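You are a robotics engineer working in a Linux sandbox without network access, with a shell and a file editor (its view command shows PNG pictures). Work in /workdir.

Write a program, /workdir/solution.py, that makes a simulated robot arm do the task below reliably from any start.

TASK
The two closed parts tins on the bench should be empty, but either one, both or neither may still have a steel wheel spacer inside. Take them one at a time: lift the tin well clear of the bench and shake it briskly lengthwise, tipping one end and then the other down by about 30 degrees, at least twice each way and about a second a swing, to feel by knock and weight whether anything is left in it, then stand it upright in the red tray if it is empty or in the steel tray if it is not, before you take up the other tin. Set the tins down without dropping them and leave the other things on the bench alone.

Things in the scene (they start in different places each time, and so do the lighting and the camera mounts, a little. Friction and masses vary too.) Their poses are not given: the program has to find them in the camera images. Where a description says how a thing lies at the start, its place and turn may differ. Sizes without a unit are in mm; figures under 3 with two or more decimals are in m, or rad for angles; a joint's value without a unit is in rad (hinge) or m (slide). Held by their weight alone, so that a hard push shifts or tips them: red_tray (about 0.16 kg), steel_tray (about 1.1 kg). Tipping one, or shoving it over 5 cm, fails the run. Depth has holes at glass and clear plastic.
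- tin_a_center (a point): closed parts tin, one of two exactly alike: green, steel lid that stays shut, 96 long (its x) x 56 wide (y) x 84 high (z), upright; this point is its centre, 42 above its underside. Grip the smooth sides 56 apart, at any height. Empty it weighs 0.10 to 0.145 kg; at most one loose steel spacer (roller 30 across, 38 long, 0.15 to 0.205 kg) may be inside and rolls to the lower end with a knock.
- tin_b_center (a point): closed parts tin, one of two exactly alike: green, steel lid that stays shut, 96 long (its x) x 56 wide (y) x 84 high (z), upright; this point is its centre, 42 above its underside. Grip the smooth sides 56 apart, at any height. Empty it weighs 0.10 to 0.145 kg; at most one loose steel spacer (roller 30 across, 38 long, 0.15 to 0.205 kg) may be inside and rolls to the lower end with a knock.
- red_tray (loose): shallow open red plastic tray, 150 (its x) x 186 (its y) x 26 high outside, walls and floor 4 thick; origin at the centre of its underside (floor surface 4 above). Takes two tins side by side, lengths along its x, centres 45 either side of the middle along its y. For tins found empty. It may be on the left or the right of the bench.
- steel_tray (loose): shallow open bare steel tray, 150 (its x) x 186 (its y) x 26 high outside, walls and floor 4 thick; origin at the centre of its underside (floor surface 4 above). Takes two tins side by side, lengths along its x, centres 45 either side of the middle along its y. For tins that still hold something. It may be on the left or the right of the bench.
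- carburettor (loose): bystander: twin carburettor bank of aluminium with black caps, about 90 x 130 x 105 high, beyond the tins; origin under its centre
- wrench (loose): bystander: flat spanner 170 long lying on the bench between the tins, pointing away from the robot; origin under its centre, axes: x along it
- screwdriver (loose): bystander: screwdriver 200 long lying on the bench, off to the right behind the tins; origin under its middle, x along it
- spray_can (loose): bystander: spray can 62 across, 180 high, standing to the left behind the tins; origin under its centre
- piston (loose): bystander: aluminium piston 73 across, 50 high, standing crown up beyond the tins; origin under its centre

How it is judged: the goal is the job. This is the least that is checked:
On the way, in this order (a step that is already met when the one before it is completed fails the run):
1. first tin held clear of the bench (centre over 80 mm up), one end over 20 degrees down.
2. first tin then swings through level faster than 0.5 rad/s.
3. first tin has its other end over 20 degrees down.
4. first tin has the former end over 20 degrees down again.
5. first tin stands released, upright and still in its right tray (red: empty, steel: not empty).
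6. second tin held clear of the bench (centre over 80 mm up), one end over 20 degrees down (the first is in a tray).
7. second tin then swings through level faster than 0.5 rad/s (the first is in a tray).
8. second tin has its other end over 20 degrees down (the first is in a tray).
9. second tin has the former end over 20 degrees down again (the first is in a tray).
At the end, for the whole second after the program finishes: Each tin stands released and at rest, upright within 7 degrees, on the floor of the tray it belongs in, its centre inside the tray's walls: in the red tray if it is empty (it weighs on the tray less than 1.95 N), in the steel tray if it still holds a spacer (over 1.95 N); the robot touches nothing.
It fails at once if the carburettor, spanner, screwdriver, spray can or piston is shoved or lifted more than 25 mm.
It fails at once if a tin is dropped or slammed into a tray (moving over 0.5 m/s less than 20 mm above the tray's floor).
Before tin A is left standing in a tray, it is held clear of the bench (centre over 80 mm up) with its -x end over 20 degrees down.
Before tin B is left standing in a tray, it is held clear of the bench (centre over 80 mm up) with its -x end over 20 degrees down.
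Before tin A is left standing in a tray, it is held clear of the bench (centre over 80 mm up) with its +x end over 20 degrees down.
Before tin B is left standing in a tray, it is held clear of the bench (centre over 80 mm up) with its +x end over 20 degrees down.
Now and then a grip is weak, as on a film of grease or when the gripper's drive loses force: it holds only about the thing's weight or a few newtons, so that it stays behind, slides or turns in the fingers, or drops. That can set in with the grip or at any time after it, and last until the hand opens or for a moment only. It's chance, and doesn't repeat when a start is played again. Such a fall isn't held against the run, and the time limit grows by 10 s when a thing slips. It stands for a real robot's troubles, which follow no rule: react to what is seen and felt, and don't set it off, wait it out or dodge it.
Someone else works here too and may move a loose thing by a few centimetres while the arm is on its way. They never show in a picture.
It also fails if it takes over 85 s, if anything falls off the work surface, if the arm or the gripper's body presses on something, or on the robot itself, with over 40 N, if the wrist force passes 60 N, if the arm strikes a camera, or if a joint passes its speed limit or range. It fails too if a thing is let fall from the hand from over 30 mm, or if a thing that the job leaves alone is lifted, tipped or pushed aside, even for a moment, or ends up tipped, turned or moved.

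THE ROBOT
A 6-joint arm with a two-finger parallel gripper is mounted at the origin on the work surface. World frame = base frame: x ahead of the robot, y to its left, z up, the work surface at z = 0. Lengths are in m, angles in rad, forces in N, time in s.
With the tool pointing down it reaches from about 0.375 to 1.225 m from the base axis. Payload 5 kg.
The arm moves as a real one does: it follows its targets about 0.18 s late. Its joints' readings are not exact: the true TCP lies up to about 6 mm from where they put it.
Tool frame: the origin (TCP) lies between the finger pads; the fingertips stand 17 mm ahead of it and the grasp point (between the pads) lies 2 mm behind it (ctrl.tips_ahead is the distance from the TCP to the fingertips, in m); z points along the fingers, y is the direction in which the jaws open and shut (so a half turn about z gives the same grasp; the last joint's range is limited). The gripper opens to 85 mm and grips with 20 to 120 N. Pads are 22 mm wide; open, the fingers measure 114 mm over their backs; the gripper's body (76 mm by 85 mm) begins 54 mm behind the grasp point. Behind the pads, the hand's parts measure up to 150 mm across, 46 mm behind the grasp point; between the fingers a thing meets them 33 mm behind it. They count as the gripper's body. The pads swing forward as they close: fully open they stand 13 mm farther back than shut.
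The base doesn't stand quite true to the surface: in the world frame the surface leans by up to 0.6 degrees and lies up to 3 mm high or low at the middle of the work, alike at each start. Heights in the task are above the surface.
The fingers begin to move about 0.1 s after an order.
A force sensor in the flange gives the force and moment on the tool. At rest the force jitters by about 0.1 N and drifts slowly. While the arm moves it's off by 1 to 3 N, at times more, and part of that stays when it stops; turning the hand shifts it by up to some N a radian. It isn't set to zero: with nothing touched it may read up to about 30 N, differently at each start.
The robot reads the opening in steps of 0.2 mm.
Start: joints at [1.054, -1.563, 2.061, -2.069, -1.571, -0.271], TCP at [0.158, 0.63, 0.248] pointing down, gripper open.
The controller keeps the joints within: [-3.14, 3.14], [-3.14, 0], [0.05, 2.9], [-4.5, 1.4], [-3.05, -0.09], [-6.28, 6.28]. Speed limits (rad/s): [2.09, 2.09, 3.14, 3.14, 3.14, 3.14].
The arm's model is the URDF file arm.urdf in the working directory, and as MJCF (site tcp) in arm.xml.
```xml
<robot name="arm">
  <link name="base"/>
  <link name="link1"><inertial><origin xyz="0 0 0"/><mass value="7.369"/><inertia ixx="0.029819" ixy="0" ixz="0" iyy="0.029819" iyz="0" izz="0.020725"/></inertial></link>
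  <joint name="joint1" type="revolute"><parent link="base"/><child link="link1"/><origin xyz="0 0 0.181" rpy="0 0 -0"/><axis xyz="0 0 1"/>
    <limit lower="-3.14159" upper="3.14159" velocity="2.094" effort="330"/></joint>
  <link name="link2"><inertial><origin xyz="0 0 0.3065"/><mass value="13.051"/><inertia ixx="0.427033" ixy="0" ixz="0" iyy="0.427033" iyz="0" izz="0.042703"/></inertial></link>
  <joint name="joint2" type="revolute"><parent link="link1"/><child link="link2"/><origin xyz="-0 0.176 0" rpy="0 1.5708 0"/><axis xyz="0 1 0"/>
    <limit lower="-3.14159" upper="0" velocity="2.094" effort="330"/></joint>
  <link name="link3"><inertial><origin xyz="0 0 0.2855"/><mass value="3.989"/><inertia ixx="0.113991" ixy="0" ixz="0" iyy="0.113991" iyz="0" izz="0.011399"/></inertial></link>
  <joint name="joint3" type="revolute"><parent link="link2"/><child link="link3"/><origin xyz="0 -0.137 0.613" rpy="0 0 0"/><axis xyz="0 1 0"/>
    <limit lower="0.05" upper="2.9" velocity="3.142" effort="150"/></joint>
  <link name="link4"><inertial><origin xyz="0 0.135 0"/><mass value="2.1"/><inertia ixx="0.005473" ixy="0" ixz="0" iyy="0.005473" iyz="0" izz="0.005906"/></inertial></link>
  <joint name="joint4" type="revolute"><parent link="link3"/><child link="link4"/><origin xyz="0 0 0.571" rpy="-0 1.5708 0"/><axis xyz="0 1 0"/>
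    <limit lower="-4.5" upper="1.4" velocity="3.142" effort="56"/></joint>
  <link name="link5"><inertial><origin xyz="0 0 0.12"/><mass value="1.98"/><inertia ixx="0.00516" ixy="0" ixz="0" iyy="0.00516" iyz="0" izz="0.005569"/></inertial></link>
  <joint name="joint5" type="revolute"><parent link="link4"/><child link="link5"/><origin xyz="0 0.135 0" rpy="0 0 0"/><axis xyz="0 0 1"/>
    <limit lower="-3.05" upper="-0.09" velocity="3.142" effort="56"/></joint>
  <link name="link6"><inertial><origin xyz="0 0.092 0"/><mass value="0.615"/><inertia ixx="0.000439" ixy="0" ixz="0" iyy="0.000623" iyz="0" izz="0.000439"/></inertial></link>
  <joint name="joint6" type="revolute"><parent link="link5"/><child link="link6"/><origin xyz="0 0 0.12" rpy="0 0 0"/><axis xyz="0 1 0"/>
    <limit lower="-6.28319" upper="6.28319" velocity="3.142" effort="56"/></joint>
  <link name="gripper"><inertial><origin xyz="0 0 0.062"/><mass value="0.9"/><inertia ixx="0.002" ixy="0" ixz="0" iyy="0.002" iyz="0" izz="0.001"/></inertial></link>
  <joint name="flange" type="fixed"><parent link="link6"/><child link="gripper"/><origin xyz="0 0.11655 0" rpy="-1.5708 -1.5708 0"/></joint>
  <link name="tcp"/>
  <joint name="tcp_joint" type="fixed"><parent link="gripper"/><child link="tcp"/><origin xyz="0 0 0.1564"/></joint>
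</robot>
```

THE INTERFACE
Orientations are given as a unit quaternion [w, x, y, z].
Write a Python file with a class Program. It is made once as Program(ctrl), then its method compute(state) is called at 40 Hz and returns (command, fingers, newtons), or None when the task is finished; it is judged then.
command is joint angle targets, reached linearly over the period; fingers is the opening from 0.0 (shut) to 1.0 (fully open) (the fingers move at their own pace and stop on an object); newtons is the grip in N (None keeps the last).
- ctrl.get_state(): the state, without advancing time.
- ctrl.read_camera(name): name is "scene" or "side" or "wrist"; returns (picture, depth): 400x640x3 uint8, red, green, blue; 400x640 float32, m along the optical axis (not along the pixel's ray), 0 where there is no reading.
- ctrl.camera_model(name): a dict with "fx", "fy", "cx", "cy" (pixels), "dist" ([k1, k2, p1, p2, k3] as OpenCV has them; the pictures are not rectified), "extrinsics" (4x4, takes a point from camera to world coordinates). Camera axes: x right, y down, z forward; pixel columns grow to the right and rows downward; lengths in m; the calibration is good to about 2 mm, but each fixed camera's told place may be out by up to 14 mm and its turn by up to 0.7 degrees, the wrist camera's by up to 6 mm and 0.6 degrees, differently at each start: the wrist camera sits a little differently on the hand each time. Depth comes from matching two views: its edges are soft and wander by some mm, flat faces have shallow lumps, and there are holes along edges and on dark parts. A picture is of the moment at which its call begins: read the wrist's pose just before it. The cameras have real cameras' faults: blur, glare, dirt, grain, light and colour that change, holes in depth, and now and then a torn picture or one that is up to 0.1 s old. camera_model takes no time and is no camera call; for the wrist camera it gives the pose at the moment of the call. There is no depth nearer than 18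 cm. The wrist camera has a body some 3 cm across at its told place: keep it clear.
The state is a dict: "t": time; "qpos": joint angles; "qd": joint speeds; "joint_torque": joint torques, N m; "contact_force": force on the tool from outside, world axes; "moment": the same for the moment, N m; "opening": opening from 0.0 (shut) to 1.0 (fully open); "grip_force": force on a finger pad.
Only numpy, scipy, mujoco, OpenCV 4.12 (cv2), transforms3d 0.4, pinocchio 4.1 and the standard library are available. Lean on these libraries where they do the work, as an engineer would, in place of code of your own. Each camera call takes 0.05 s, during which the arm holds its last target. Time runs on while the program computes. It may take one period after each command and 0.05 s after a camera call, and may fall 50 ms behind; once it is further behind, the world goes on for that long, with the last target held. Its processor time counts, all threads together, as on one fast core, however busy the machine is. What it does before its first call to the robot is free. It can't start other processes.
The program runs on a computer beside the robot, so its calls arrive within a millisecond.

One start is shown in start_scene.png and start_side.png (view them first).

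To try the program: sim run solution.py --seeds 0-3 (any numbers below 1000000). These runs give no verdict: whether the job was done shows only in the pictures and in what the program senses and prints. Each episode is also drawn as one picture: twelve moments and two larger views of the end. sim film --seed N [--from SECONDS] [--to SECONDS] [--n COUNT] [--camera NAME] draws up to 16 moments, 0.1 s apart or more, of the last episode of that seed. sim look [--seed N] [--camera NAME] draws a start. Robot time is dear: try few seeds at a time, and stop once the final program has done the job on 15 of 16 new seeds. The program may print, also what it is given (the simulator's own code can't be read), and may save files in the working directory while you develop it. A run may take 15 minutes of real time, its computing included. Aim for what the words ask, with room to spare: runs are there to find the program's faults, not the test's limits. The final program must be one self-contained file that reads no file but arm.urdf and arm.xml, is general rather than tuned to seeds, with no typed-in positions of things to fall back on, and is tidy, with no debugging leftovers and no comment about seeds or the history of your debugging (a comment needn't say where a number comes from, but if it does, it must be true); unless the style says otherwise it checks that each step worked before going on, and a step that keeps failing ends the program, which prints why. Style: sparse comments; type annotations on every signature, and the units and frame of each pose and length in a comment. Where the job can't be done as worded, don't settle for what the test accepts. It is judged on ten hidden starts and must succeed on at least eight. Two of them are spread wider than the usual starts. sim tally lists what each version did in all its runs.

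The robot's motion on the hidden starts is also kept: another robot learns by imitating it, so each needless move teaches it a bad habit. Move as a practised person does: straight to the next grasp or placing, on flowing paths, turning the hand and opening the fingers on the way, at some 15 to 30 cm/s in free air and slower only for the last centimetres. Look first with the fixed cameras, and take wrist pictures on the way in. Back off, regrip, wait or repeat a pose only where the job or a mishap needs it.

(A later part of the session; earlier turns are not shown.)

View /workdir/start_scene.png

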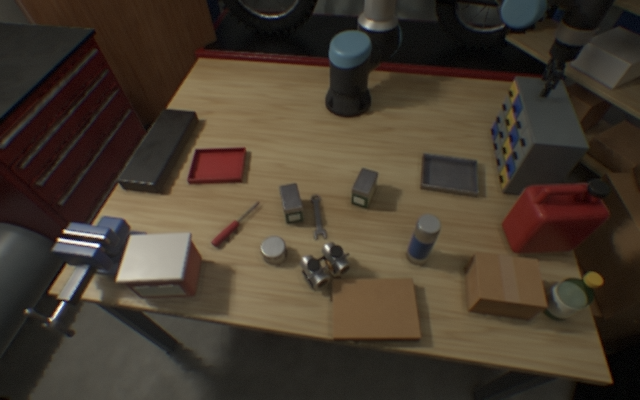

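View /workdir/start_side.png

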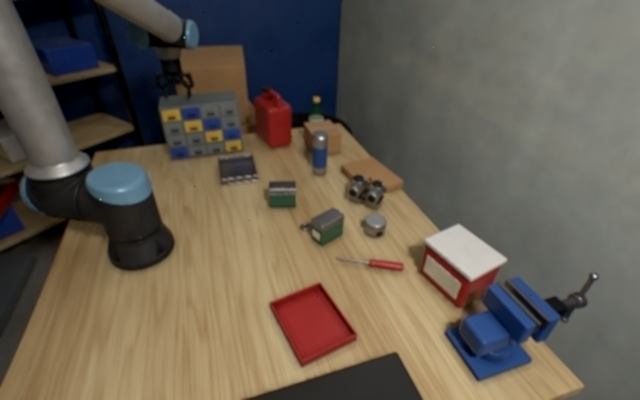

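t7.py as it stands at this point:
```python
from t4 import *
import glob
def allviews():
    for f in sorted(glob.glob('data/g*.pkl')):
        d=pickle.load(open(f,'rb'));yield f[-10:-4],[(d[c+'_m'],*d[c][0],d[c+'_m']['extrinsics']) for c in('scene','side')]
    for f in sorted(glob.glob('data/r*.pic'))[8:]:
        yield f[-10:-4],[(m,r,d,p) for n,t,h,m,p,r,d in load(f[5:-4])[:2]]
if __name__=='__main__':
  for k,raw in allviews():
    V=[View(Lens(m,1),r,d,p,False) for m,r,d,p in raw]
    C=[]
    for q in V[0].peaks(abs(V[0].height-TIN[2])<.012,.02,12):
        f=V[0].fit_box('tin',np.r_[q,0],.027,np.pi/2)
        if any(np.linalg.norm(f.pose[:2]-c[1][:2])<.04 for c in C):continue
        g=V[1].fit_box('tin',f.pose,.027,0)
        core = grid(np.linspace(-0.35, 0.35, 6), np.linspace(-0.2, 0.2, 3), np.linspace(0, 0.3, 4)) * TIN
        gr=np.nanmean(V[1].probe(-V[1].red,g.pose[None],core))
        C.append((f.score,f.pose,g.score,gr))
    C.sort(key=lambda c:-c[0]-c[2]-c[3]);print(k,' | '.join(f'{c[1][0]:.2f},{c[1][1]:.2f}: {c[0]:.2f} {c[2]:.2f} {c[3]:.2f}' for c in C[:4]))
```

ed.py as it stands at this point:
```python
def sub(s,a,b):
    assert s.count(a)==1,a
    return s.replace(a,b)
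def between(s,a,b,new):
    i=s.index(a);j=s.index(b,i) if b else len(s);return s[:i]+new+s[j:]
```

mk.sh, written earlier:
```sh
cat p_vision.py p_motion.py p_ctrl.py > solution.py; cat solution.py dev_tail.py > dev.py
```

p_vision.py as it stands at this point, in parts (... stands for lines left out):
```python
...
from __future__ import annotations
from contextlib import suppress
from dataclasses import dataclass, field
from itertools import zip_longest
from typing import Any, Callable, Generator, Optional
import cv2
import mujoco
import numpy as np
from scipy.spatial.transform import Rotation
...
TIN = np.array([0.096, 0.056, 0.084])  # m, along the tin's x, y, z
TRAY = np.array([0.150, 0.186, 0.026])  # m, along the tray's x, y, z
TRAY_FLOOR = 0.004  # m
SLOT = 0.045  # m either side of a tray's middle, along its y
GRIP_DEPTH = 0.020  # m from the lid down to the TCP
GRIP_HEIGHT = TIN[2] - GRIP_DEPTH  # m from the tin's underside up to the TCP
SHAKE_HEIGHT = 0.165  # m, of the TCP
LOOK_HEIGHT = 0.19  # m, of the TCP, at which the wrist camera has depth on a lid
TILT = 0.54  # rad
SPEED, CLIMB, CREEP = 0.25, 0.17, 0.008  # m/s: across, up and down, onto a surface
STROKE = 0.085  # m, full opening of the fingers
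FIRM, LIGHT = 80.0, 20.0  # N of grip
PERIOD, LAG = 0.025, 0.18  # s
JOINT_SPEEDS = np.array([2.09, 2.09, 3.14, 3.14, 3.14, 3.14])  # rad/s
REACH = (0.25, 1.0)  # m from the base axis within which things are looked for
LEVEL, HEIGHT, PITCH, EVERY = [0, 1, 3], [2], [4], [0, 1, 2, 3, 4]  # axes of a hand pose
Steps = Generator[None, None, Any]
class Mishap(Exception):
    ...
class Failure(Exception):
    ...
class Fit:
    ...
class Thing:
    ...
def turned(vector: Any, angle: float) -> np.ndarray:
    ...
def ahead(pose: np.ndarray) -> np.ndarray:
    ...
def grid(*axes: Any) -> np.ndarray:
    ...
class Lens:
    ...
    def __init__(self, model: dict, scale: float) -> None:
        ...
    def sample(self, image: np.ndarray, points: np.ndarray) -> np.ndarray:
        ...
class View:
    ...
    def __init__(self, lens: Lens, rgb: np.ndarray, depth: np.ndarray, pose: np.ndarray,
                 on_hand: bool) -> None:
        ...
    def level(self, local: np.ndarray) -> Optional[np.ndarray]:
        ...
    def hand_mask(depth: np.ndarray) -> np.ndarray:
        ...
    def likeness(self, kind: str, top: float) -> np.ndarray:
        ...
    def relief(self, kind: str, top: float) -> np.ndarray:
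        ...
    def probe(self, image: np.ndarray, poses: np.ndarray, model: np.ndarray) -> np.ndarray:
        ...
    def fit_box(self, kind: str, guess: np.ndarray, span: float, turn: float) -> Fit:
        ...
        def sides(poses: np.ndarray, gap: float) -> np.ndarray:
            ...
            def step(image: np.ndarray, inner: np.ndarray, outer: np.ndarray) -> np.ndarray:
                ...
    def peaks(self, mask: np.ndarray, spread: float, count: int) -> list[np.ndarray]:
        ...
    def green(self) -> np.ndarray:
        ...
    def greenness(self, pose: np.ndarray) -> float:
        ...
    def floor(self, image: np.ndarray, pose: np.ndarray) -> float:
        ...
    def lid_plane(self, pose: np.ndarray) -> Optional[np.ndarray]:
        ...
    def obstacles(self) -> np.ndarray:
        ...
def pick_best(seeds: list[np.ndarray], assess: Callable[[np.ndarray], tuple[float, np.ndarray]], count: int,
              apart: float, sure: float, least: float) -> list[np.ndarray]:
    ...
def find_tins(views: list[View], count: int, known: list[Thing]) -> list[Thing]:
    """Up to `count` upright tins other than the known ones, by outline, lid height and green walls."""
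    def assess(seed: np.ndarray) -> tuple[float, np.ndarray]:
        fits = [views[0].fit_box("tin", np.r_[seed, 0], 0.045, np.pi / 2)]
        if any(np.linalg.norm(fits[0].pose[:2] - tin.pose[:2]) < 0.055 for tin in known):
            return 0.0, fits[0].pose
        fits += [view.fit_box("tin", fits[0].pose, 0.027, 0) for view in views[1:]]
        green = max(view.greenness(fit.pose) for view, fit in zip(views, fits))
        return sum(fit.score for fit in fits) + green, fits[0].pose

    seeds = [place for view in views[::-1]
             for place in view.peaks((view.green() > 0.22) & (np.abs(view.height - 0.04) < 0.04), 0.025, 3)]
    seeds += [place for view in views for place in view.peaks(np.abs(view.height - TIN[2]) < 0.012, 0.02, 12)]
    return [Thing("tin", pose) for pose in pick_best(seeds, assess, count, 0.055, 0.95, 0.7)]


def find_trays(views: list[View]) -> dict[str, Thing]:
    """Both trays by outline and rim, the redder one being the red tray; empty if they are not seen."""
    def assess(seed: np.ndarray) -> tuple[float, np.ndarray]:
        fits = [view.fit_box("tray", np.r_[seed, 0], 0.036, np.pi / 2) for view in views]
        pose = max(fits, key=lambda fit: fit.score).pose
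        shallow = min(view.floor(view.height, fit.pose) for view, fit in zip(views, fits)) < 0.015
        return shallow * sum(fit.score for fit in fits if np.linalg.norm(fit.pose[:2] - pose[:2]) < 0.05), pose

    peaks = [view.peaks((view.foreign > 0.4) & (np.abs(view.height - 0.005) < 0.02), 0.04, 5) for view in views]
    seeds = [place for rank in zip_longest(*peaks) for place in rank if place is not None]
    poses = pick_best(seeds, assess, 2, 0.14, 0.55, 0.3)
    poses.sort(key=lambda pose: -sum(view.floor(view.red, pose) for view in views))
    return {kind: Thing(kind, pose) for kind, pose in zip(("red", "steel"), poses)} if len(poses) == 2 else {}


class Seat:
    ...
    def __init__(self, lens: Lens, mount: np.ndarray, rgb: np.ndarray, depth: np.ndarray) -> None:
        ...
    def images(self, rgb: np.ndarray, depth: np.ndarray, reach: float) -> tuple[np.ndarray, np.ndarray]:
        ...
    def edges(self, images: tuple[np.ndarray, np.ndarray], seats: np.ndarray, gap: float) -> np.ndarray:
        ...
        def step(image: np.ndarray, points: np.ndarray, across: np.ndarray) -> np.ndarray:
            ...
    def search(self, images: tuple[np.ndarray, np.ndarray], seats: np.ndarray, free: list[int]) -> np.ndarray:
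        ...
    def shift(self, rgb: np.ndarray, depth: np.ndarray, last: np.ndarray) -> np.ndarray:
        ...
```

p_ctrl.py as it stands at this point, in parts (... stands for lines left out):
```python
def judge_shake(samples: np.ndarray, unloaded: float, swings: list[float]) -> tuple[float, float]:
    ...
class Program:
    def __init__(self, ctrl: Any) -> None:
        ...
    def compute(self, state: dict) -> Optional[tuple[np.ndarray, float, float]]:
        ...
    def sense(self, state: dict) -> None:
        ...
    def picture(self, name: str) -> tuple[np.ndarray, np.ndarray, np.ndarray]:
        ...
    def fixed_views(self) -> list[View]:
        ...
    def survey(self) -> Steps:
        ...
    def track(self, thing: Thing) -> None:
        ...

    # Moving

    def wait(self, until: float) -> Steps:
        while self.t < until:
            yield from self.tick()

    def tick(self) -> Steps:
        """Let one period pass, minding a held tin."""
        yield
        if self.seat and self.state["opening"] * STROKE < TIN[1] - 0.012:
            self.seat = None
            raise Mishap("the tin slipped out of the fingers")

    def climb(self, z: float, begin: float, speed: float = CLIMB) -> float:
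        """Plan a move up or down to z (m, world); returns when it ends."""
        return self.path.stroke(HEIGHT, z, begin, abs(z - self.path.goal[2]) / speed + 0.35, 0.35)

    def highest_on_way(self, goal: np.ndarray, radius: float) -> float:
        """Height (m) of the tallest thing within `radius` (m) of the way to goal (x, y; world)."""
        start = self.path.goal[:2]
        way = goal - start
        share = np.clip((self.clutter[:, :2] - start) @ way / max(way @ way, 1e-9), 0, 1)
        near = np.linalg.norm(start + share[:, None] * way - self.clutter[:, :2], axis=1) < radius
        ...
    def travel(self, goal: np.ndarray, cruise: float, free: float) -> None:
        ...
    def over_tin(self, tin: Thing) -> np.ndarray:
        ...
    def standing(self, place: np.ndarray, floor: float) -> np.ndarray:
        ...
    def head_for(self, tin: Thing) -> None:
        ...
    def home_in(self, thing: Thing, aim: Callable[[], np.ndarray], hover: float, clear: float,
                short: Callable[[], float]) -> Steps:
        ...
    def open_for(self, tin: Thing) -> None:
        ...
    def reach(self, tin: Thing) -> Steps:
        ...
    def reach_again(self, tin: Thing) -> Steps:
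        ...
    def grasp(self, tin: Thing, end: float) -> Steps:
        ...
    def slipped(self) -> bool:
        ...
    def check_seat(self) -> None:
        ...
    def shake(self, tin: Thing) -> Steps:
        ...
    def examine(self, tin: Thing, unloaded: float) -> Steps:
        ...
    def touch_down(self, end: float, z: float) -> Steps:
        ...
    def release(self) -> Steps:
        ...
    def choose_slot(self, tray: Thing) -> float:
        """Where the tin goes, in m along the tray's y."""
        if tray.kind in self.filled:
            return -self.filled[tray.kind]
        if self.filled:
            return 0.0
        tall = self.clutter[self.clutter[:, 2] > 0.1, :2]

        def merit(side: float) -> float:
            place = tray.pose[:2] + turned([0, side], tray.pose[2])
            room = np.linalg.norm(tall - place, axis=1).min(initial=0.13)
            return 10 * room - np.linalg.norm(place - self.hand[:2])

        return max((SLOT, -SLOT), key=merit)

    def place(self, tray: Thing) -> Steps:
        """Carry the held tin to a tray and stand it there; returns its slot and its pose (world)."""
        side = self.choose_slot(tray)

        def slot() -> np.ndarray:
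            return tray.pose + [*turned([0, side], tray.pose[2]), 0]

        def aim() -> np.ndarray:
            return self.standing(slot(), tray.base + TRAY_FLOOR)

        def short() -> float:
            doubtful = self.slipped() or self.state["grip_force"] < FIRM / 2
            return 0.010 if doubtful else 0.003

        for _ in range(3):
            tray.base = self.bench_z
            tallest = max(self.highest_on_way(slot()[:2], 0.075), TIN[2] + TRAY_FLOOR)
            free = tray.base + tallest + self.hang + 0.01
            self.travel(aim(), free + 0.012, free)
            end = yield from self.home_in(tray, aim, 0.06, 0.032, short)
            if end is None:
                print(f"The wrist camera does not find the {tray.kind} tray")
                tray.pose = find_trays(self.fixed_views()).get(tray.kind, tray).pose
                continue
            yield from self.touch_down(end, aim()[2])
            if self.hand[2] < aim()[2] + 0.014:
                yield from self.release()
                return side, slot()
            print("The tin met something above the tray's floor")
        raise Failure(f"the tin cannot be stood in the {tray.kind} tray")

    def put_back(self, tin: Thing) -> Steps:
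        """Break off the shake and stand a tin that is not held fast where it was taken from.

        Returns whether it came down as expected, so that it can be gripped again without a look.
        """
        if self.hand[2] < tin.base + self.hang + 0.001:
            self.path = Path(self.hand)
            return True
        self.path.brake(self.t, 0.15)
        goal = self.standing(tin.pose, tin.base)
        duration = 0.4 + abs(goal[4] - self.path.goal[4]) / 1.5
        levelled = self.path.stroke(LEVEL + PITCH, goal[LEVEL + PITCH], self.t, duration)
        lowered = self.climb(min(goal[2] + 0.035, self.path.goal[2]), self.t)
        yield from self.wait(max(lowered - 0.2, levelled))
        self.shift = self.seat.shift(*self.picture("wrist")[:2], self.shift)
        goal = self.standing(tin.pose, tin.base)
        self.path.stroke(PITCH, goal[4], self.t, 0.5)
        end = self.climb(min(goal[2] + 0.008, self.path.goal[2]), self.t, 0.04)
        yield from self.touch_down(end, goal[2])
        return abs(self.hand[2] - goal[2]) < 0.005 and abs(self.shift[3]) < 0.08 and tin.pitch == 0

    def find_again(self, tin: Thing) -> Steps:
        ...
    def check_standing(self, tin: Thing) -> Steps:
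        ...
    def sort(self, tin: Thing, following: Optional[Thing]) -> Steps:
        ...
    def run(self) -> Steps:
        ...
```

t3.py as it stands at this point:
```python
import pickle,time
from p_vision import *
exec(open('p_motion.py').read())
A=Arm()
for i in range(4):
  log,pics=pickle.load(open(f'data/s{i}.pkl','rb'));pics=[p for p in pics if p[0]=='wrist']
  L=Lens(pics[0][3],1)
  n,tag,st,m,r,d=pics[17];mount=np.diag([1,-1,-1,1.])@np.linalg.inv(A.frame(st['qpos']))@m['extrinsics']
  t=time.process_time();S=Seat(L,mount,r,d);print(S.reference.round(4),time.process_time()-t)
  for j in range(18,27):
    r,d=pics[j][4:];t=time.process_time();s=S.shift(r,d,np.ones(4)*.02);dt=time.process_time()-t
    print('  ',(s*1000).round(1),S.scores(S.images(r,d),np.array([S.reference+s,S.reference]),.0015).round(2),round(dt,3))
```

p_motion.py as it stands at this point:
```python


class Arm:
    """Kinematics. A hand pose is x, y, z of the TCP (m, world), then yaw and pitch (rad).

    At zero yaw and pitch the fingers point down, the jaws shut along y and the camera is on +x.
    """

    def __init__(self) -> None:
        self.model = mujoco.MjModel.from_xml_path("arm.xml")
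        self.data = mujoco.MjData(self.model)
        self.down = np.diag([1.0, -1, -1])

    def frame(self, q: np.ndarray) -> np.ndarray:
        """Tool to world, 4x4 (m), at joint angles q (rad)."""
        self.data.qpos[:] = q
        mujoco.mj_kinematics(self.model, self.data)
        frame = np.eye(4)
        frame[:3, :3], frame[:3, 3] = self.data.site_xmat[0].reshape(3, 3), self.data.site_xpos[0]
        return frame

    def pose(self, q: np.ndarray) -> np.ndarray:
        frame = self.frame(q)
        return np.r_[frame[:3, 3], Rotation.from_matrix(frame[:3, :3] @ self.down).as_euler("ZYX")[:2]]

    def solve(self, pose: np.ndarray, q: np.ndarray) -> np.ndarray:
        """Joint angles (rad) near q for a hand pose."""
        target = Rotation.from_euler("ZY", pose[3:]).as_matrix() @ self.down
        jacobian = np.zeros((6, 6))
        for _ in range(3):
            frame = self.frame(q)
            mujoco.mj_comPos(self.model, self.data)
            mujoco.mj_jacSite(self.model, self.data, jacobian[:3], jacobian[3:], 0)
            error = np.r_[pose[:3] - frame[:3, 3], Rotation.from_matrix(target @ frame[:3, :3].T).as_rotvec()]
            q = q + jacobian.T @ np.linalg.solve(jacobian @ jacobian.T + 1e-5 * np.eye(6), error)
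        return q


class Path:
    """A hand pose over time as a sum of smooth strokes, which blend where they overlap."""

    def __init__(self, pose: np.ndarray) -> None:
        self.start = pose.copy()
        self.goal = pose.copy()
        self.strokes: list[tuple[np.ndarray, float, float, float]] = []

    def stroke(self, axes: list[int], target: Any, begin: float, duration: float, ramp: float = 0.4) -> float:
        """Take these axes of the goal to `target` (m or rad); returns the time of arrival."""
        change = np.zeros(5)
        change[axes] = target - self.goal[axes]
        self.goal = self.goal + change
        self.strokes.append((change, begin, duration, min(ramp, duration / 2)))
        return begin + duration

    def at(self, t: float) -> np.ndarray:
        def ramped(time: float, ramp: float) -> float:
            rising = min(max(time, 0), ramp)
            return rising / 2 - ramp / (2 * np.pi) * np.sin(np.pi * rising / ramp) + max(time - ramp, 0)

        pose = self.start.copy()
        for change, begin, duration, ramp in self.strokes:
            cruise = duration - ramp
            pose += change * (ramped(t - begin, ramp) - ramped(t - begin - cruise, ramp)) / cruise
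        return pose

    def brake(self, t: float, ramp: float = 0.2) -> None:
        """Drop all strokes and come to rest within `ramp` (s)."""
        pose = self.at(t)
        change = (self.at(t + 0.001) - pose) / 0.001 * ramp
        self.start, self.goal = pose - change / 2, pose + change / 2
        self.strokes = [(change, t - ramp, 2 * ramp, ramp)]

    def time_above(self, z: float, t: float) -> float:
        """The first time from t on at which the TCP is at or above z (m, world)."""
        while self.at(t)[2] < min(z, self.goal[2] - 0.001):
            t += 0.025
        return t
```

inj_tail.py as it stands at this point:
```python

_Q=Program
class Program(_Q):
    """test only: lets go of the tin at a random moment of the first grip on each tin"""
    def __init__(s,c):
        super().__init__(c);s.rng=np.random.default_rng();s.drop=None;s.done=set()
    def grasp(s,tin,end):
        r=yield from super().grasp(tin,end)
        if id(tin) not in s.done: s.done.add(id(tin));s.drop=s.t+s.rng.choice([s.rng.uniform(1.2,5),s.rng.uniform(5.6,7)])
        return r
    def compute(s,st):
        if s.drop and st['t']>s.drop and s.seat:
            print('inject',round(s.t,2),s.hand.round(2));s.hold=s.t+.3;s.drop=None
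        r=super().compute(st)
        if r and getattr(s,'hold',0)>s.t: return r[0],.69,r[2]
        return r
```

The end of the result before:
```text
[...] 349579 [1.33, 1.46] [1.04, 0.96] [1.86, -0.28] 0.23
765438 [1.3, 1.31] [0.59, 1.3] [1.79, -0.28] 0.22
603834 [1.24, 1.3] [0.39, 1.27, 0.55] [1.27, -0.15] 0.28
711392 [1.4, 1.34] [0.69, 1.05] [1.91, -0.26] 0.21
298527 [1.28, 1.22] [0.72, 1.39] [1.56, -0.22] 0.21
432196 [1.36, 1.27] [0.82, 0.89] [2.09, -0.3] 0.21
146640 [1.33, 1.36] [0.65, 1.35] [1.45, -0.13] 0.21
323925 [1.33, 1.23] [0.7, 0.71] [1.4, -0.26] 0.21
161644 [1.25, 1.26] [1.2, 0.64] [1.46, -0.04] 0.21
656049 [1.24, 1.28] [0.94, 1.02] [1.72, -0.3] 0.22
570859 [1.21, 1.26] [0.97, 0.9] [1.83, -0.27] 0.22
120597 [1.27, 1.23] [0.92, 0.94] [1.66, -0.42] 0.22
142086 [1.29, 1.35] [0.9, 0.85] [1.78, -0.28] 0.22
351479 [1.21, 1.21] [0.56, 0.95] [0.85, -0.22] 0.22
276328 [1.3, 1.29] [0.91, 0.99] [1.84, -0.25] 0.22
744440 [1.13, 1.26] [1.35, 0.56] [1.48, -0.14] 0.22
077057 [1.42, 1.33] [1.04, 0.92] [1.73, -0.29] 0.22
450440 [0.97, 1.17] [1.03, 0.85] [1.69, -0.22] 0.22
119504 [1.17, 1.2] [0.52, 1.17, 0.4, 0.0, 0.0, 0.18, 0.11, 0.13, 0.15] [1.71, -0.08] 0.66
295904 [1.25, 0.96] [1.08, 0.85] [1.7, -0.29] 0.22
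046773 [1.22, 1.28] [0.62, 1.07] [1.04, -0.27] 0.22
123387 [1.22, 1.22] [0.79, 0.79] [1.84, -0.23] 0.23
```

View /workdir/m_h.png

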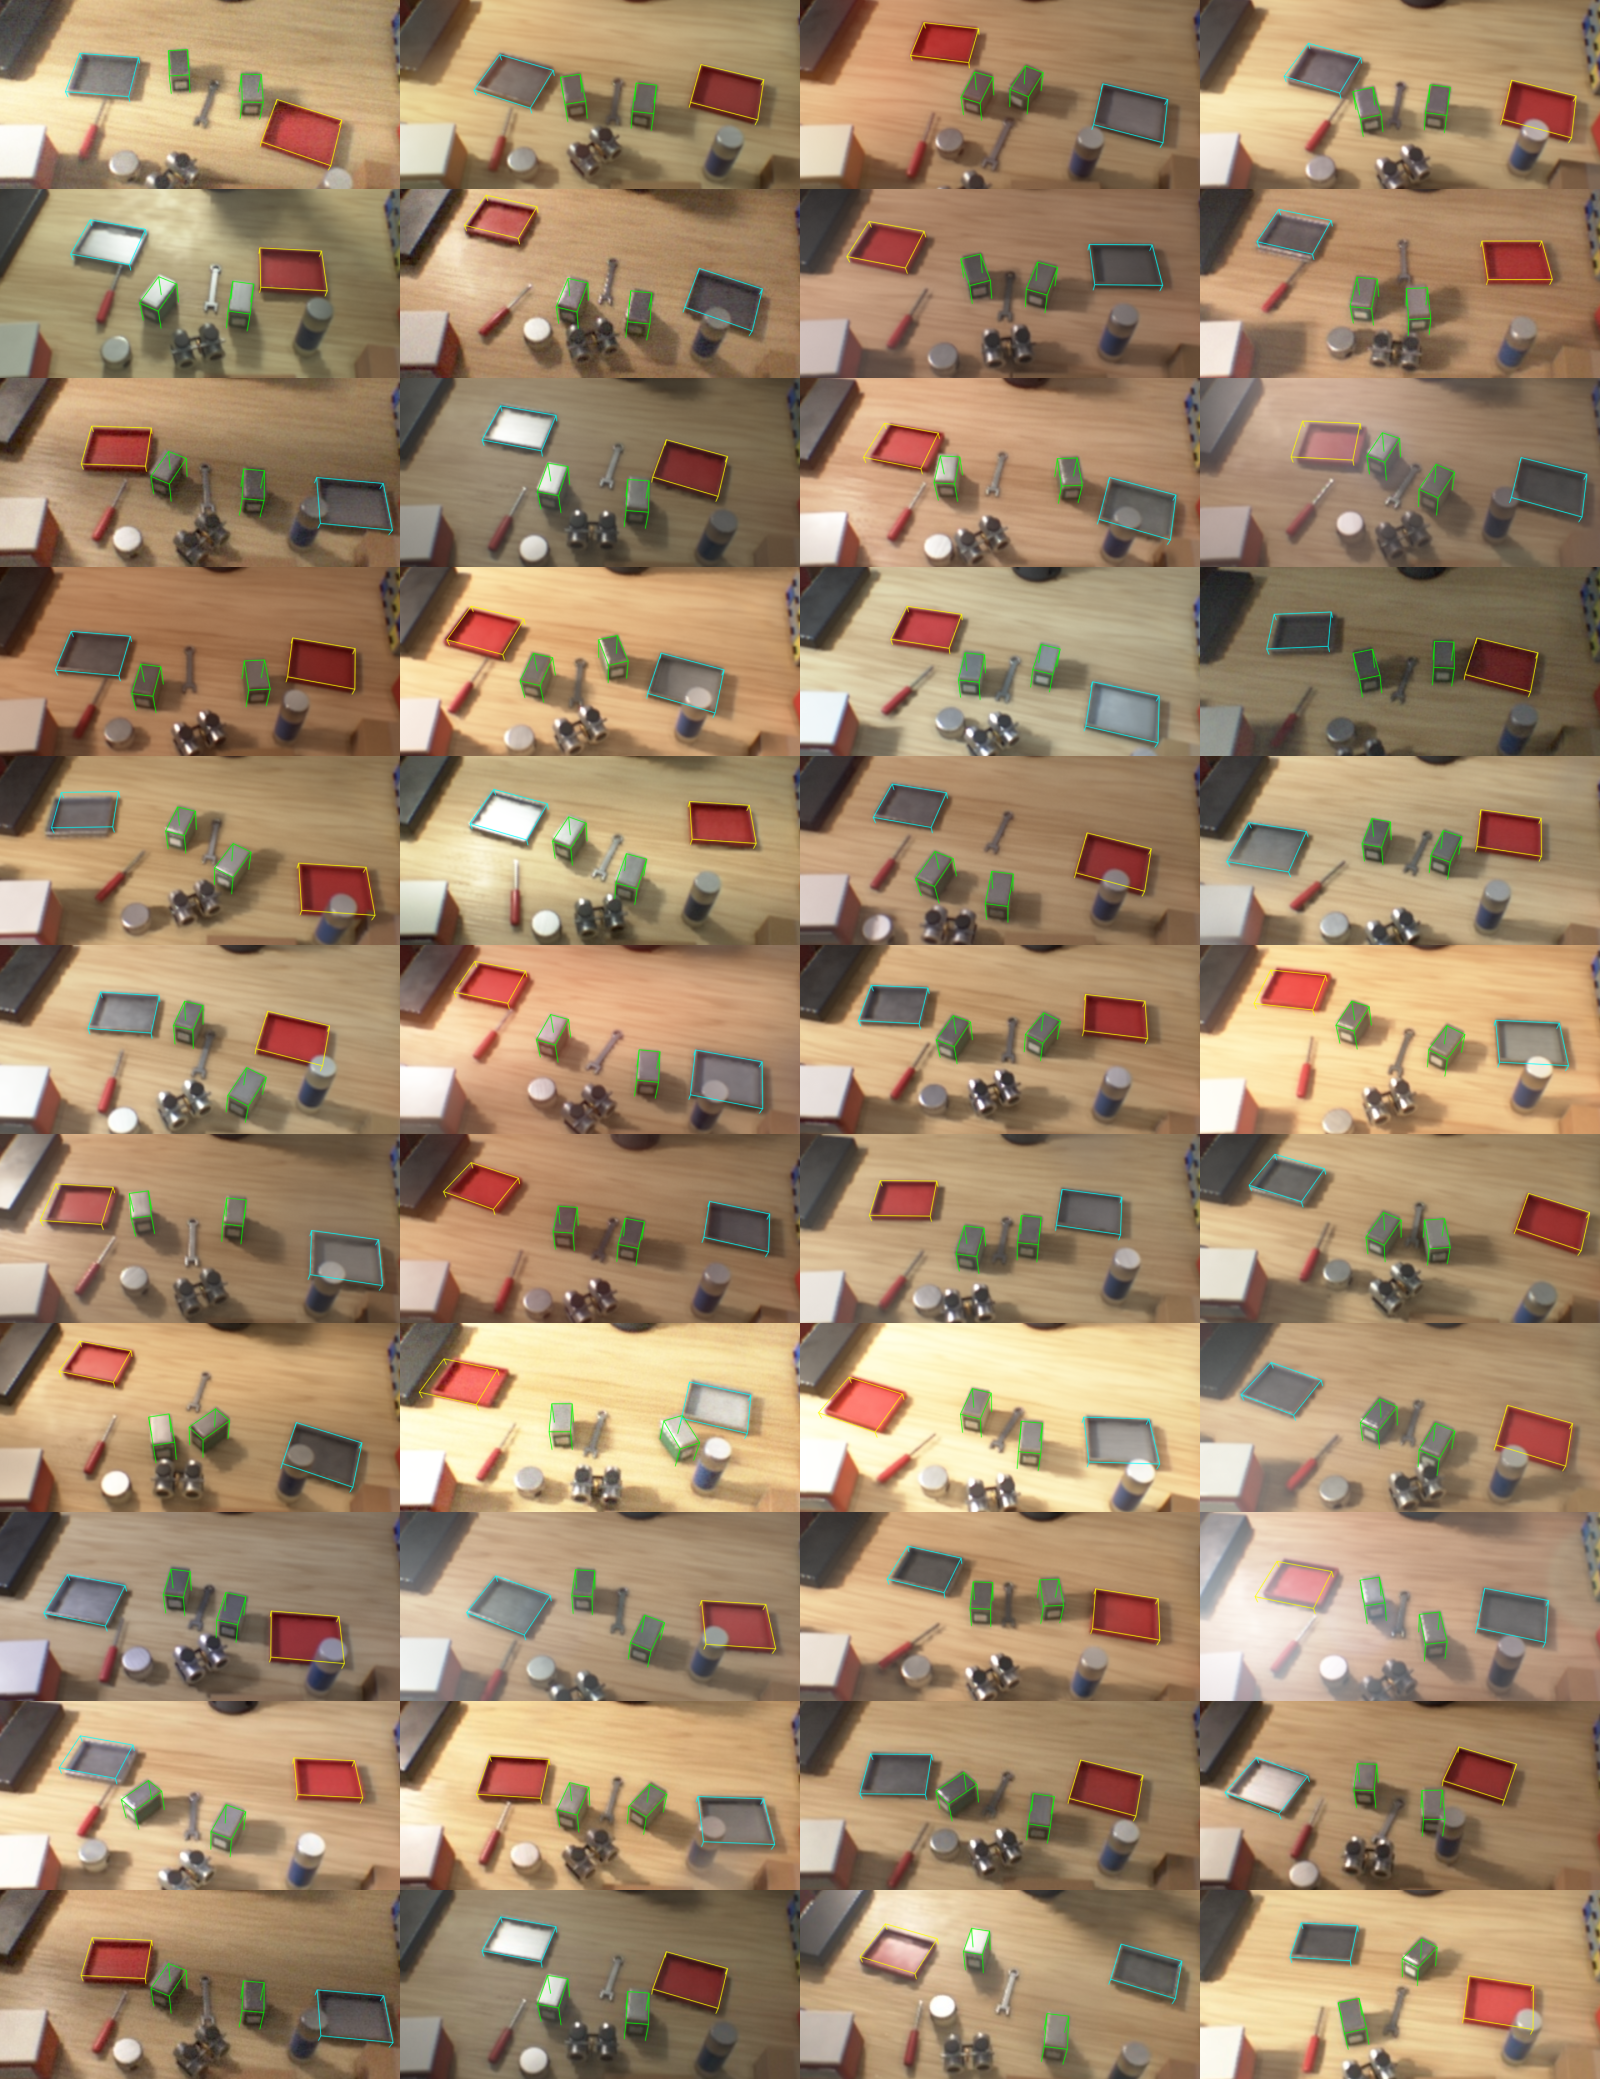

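```bash
cd /workdir; sed -i 's/0.055, 0.95, 0.7)/0.055, 0.95, 0.62)/; s/0.14, 0.55, 0.3)/0.14, 0.5, 0.22)/' p_vision.py; sed -i 's/slot()\[:2\], 0.075)/slot()[:2], 0.085)/' p_ctrl.py; sh mk.sh; cat > t9.py <<'E'
from t7 import *
for k,raw in allviews():
    V=[View(Lens(m,1),r,d,p,False) for m,r,d,p in raw];T=find_tins(V,2,[]);R=find_trays(V);P=V[0].obstacles()
    def cl(p):
        L=(P[:,:2]-p[:2])@np.array([[np.cos(p[2]),-np.sin(p[2])],[np.sin(p[2]),np.cos(p[2])]])
        cam=np.sort(np.linalg.norm(L[P[:,2]>.16]-[.071,-.023],axis=1))[2]-.018
        Q=L[P[:,2]>.1];h=np.sort(np.linalg.norm(np.maximum(abs(Q)-[.038,.075],0),axis=1))[2]
        return int(cam*1e3),int(h*1e3)
    c=[cl(t.pose) for t in T]+[cl(r.pose+[*turned([0,s],r.pose[2]),0]) for r in R.values() for s in(-.045,.045)]
    if np.min(c)<55: print(k,c)
E
python3 t9.py
```

```text
588539 [(215, 143), (360, 153), (93, 112), (92, 22), (374, 319), (418, 316)]
063650 [(342, 51), (152, 39), (414, 398), (433, 407), (92, 130), (83, 90)]
565730 [(372, 113), (118, 79), (316, 235), (390, 257), (67, 78), (93, 5)]
717653 [(400, 76), (167, 54), (211, 206), (161, 183), (384, 346), (435, 314)]
827183 [(427, 149), (142, 154), (339, 304), (382, 304), (47, 93), (63, 33)]
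316644 [(349, 186), (172, 89), (366, 295), (432, 305), (92, 114), (120, 24)]
486366 [(376, 119), (200, 150), (303, 290), (333, 290), (91, 92), (43, 92)]
394466 [(455, 171), (278, 81), (40, 85), (53, 60), (291, 256), (345, 304)]
253233 [(355, 187), (180, 38), (150, 144), (97, 139), (330, 268), (403, 278)]
915400 [(132, 78), (397, 162), (362, 355), (382, 367), (42, 91), (77, 82)]
603834 [(440, 236), (264, 185), (266, 221), (321, 260), (58, 108), (94, 21)]
432196 [(411, 75), (237, 84), (219, 124), (130, 45), (311, 298), (324, 302)]
146640 [(300, 92), (259, 92), (397, 377), (429, 391), (38, 87), (75, 73)]
323925 [(365, 137), (28, 73), (280, 265), (288, 271), (169, 211), (163, 130)]
656049 [(349, 132), (175, 54), (104, 154), (116, 83), (250, 242), (268, 242)]
570859 [(402, 156), (238, 88), (72, 81), (31, 81), (214, 187), (269, 187)]
744440 [(335, 69), (177, 96), (306, 235), (380, 248), (39, 76), (110, 49)]
450440 [(238, 189), (27, 51), (197, 238), (188, 226), (205, 186), (238, 173)]
119504 [(372, 113), (118, 78), (312, 236), (385, 257), (67, 77), (91, 4)]
295904 [(400, 76), (167, 51), (211, 206), (161, 184), (387, 350), (435, 317)]
046773 [(492, 293), (144, 83), (308, 281), (345, 282), (241, 140), (156, 50)]
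123387 [(347, 272), (376, 104), (102, 101), (51, 100), (411, 384), (471, 389)]
```

```bash
cd /workdir; python3 - <<'E'
from ed import *
s=open('p_ctrl.py').read()
s=between(s,"        if tray.kind in self.filled:\n            return -","    def place(",'''        tall = self.clutter[self.clutter[:, 2] > 0.1, :2]

        def middle(side: float) -> np.ndarray:
            return tray.pose[:2] + turned([0, side], tray.pose[2])

        def room(side: float) -> float:
            return np.linalg.norm(tall - middle(side), axis=1).min(initial=0.13)

        if tray.kind in self.filled:
            side = -np.sign(self.filled[tray.kind]) * SLOT
            return side if room(side) > 0.095 else 0.87 * side
        if self.filled:
            return 0.0
        return max((SLOT, -SLOT), key=lambda side: 10 * room(side) - np.linalg.norm(middle(side) - self.hand[:2]))

''')
open('p_ctrl.py','w').write(s)
E
sh mk.sh; cat dev.py inj_tail.py > inj.py; sim run inj.py --seeds 13,15,16,17
```

```text
seed 13: stopped at 11.67 s: the force at the wrist passed 60 N (11.67 s, 0.21 s of it while the program computed)
  peaks (forces smoothed over 0.04 s; joint_speed as a share of its limit): {'wrist_N': 62.3, 'joint_speed': 0.75}
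  printed:
    Knock 4.098 N m, weight 2.45 N
    inject 11.16 [ 0.55  0.34  0.15 -0.2   0.  ]
    The tin met something above the tray's floor
seed 15: ran (40.16 s, 0.43 s of it while the program computed)
  peaks (forces smoothed over 0.04 s; joint_speed as a share of its limit): {'wrist_N': 17.7, 'joint_speed': 0.77}
  printed:
    inject 9.08 [0.62 0.11 0.16 0.06 0.48]
    At 9.2 s the grip lost its force
    Knock 0.036 N m, weight 0.93 N
    The tin stands in the red tray
    Knock 1.820 N m, weight 3.02 N
    inject 30.42 [ 0.58 -0.13  0.17 -0.07 -0.  ]
    At 31.0 s the tin slipped out of the fingers
    The tin stands in the steel tray
    data/r1799215659240632889
seed 16: stopped at 13.06 s: the force at the wrist passed 60 N (13.06 s, 0.64 s of it while the program computed)
  peaks (forces smoothed over 0.04 s; joint_speed as a share of its limit): {'wrist_N': 60.01, 'joint_speed': 0.76}
  printed:
    Knock 0.347 N m, weight 3.26 N
    inject 12.27 [ 0.51  0.34  0.17 -0.2   0.  ]
    At 12.9 s the tin slipped out of the fingers
seed 17: ran (44.93 s, 0.3 s of it while the program computed)
  peaks (forces smoothed over 0.04 s; joint_speed as a share of its limit): {'wrist_N': 14.09, 'joint_speed': 0.71}
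  printed:
    inject 6.94 [ 0.42  0.04  0.16 -0.47  0.44]
    At 7.1 s the grip lost its force
    Knock 2.031 N m, weight 2.40 N
    The tin stands in the steel tray
    At 23.8 s the grip lost its force
    At 25.2 s the grip lost its force
    inject 27.72 [ 0.67 -0.11  0.16  0.38  0.2 ]
    At 27.9 s the grip lost its force
    Knock 0.699 N m, weight 2.38 N
    The tin stands in the steel tray
    data/r1799215659302229925
seed 13 drawn, picture: /workdir/pics/film_62_13.png
seed 15 drawn, picture: /workdir/pics/film_62_15.png
seed 16 drawn, picture: /workdir/pics/film_62_16.png
seed 17 drawn, picture: /workdir/pics/film_62_17.png
4 run
```

```bash
cd /workdir; python3 - <<'E'
from ed import *
s=open('p_ctrl.py').read()
s=between(s,"    def tick(","    def climb(",'''    def tick(self) -> Steps:
        """Let one period pass; if a held tin is lost, stop before the hand can come down on it."""
        before = self.state["grip_force"]
        yield
        untouched = max(before, self.state["grip_force"]) < 0.05
        if self.seat and (untouched or self.state["opening"] * STROKE < TIN[1] - 0.006):
            self.seat = None
            self.path.brake(self.t)
            self.path.hold_height(self.hand[2])
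            raise Mishap("the tin slipped out of the fingers")

''')
s=sub(s,"goal[2] + 0.035","goal[2] + 0.045")
s=sub(s,"self.t, 0.04)","self.t, 0.05)")
open('p_ctrl.py','w').write(s)
m=open('p_motion.py').read()
m=sub(m,"    def time_above",'''    def hold_height(self, z: float) -> None:
        """Drop all motion up or down and stay at z (m, world)."""
        for change, *_ in self.strokes:
            change[2] = 0
        self.start[2] = self.goal[2] = z

    def time_above''')
open('p_motion.py','w').write(m)
E
sh mk.sh; sed -i 's/s.rng.choice(\[s.rng.uniform(1.2,5),s.rng.uniform(5.6,7)\])/0/; s/if s.drop and st\[.t.\]>s.drop and s.seat:/if s.drop and st["t"]>s.drop+5.5 and s.seat and s.hand[2]<s.zz and abs(s.hand[4])<.02 and st["t"]>s.arrival-.4:/; s/s.done=set()/s.done=set();s.zz=s.rng.uniform(.11,.165)/; s/s.t+.3;/s.t+.15;/' inj_tail.py; cat dev.py inj_tail.py > inj.py; sim run inj.py --seeds 13,16,18,19; python3 - <<'E'
import pickle,glob,numpy as np
for f in sorted(glob.glob('data/r*.log')):
    L=pickle.load(open(f,'rb'));g=np.array([l['grip_force'] for l in L]);o=np.array([l['opening'] for l in L])*85
    w=(g>0)&(g<40);
    if w.sum()>8: print(f,np.percentile(g[w],[5,50,95]).round(2),o[w].min().round(1),o[g>60].min().round(1))
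E
```

```text
seed 13: ran (38.1 s, 0.28 s of it while the program computed)
  peaks (forces smoothed over 0.04 s; joint_speed as a share of its limit): {'wrist_N': 15.96, 'joint_speed': 0.75}; upsets: ['red_tray was moved 32 mm at 20.1 s']
  printed:
    Knock 4.098 N m, weight 2.45 N
    inject 11.43 [ 0.55  0.34  0.11 -0.19  0.  ]
    At 11.6 s the tin slipped out of the fingers
    The tin stands in the steel tray
    Knock 0.234 N m, weight 2.65 N
    inject 29.68 [ 0.57  0.42  0.12 -0.2   0.  ]
    At 29.9 s the tin slipped out of the fingers
    The tin stands in the steel tray
    data/r1799215768311166468
seed 16: stopped at 32.34 s: the force at the wrist passed 60 N (32.34 s, 1.47 s of it while the program computed)
  peaks (forces smoothed over 0.04 s; joint_speed as a share of its limit): {'wrist_N': 76.24, 'joint_speed': 0.76}; upsets: ['red_tray was moved 20 mm at 20.9 s']
  printed:
    Knock 0.321 N m, weight 3.01 N
    inject 12.48 [ 0.51  0.36  0.16 -0.19  0.  ]
    At 12.7 s the tin slipped out of the fingers
    The tin stands in the steel tray
    Knock 0.040 N m, weight 0.51 N
    inject 28.63 [ 0.46 -0.24  0.16  0.02 -0.  ]
    At 28.8 s the tin slipped out of the fingers
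seed 18: stopped at 15.99 s: the force at the wrist passed 60 N (15.99 s, 0.89 s of it while the program computed)
  peaks (forces smoothed over 0.04 s; joint_speed as a share of its limit): {'wrist_N': 78.63, 'joint_speed': 0.78}; upsets: ['red_tray was moved 35 mm at 12.0 s']
  printed:
    Knock 0.039 N m, weight 0.72 N
    inject 12.5 [ 0.57 -0.31  0.15 -0.05  0.  ]
    At 12.7 s the tin slipped out of the fingers
seed 19: ran (39.63 s, 0.3 s of it while the program computed)
  peaks (forces smoothed over 0.04 s; joint_speed as a share of its limit): {'wrist_N': 16.72, 'joint_speed': 0.78}
  printed:
    Knock 0.038 N m, weight 1.46 N
    inject 13.09 [ 0.51 -0.34  0.11 -0.18  0.  ]
    At 13.3 s the tin slipped out of the fingers
    The tin stands in the red tray
    Knock 3.229 N m, weight 2.78 N
    inject 31.02 [0.49 0.39 0.11 0.02 0.  ]
    At 31.2 s the tin slipped out of the fingers
    The tin stands in the steel tray
    data/r1799215768308691148
seed 13 drawn, picture: /workdir/pics/film_66_13.png
seed 16 drawn, picture: /workdir/pics/film_66_16.png
seed 18 drawn, picture: /workdir/pics/film_66_18.png
seed 19 drawn, picture: /workdir/pics/film_66_19.png
4 run
data/r1799214737363891777.log [ 8.99 14.92 22.43] 53.8 54.9
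data/r1799215030447329948.log [20.08 25.05 25.09] 55.4 54.7
data/r1799215074057276328.log [ 0.65 22.07 30.7 ] 55.0 53.5
data/r1799215114471450440.log [2.63 2.65 8.6 ] 55.4 54.9
data/r1799215301238123387.log [18.5  22.43 37.05] 55.4 54.7
data/r1799215659240632889.log [ 0.17  0.78 21.58] 55.6 54.7
data/r1799215659302229925.log [ 1.98 14.71 36.6 ] 55.4 54.7
data/r1799215768308691148.log [ 0.15  1.9  22.36] 55.6 54.7
data/r1799215768311166468.log [ 0.13  2.12 22.19] 55.6 54.7
```

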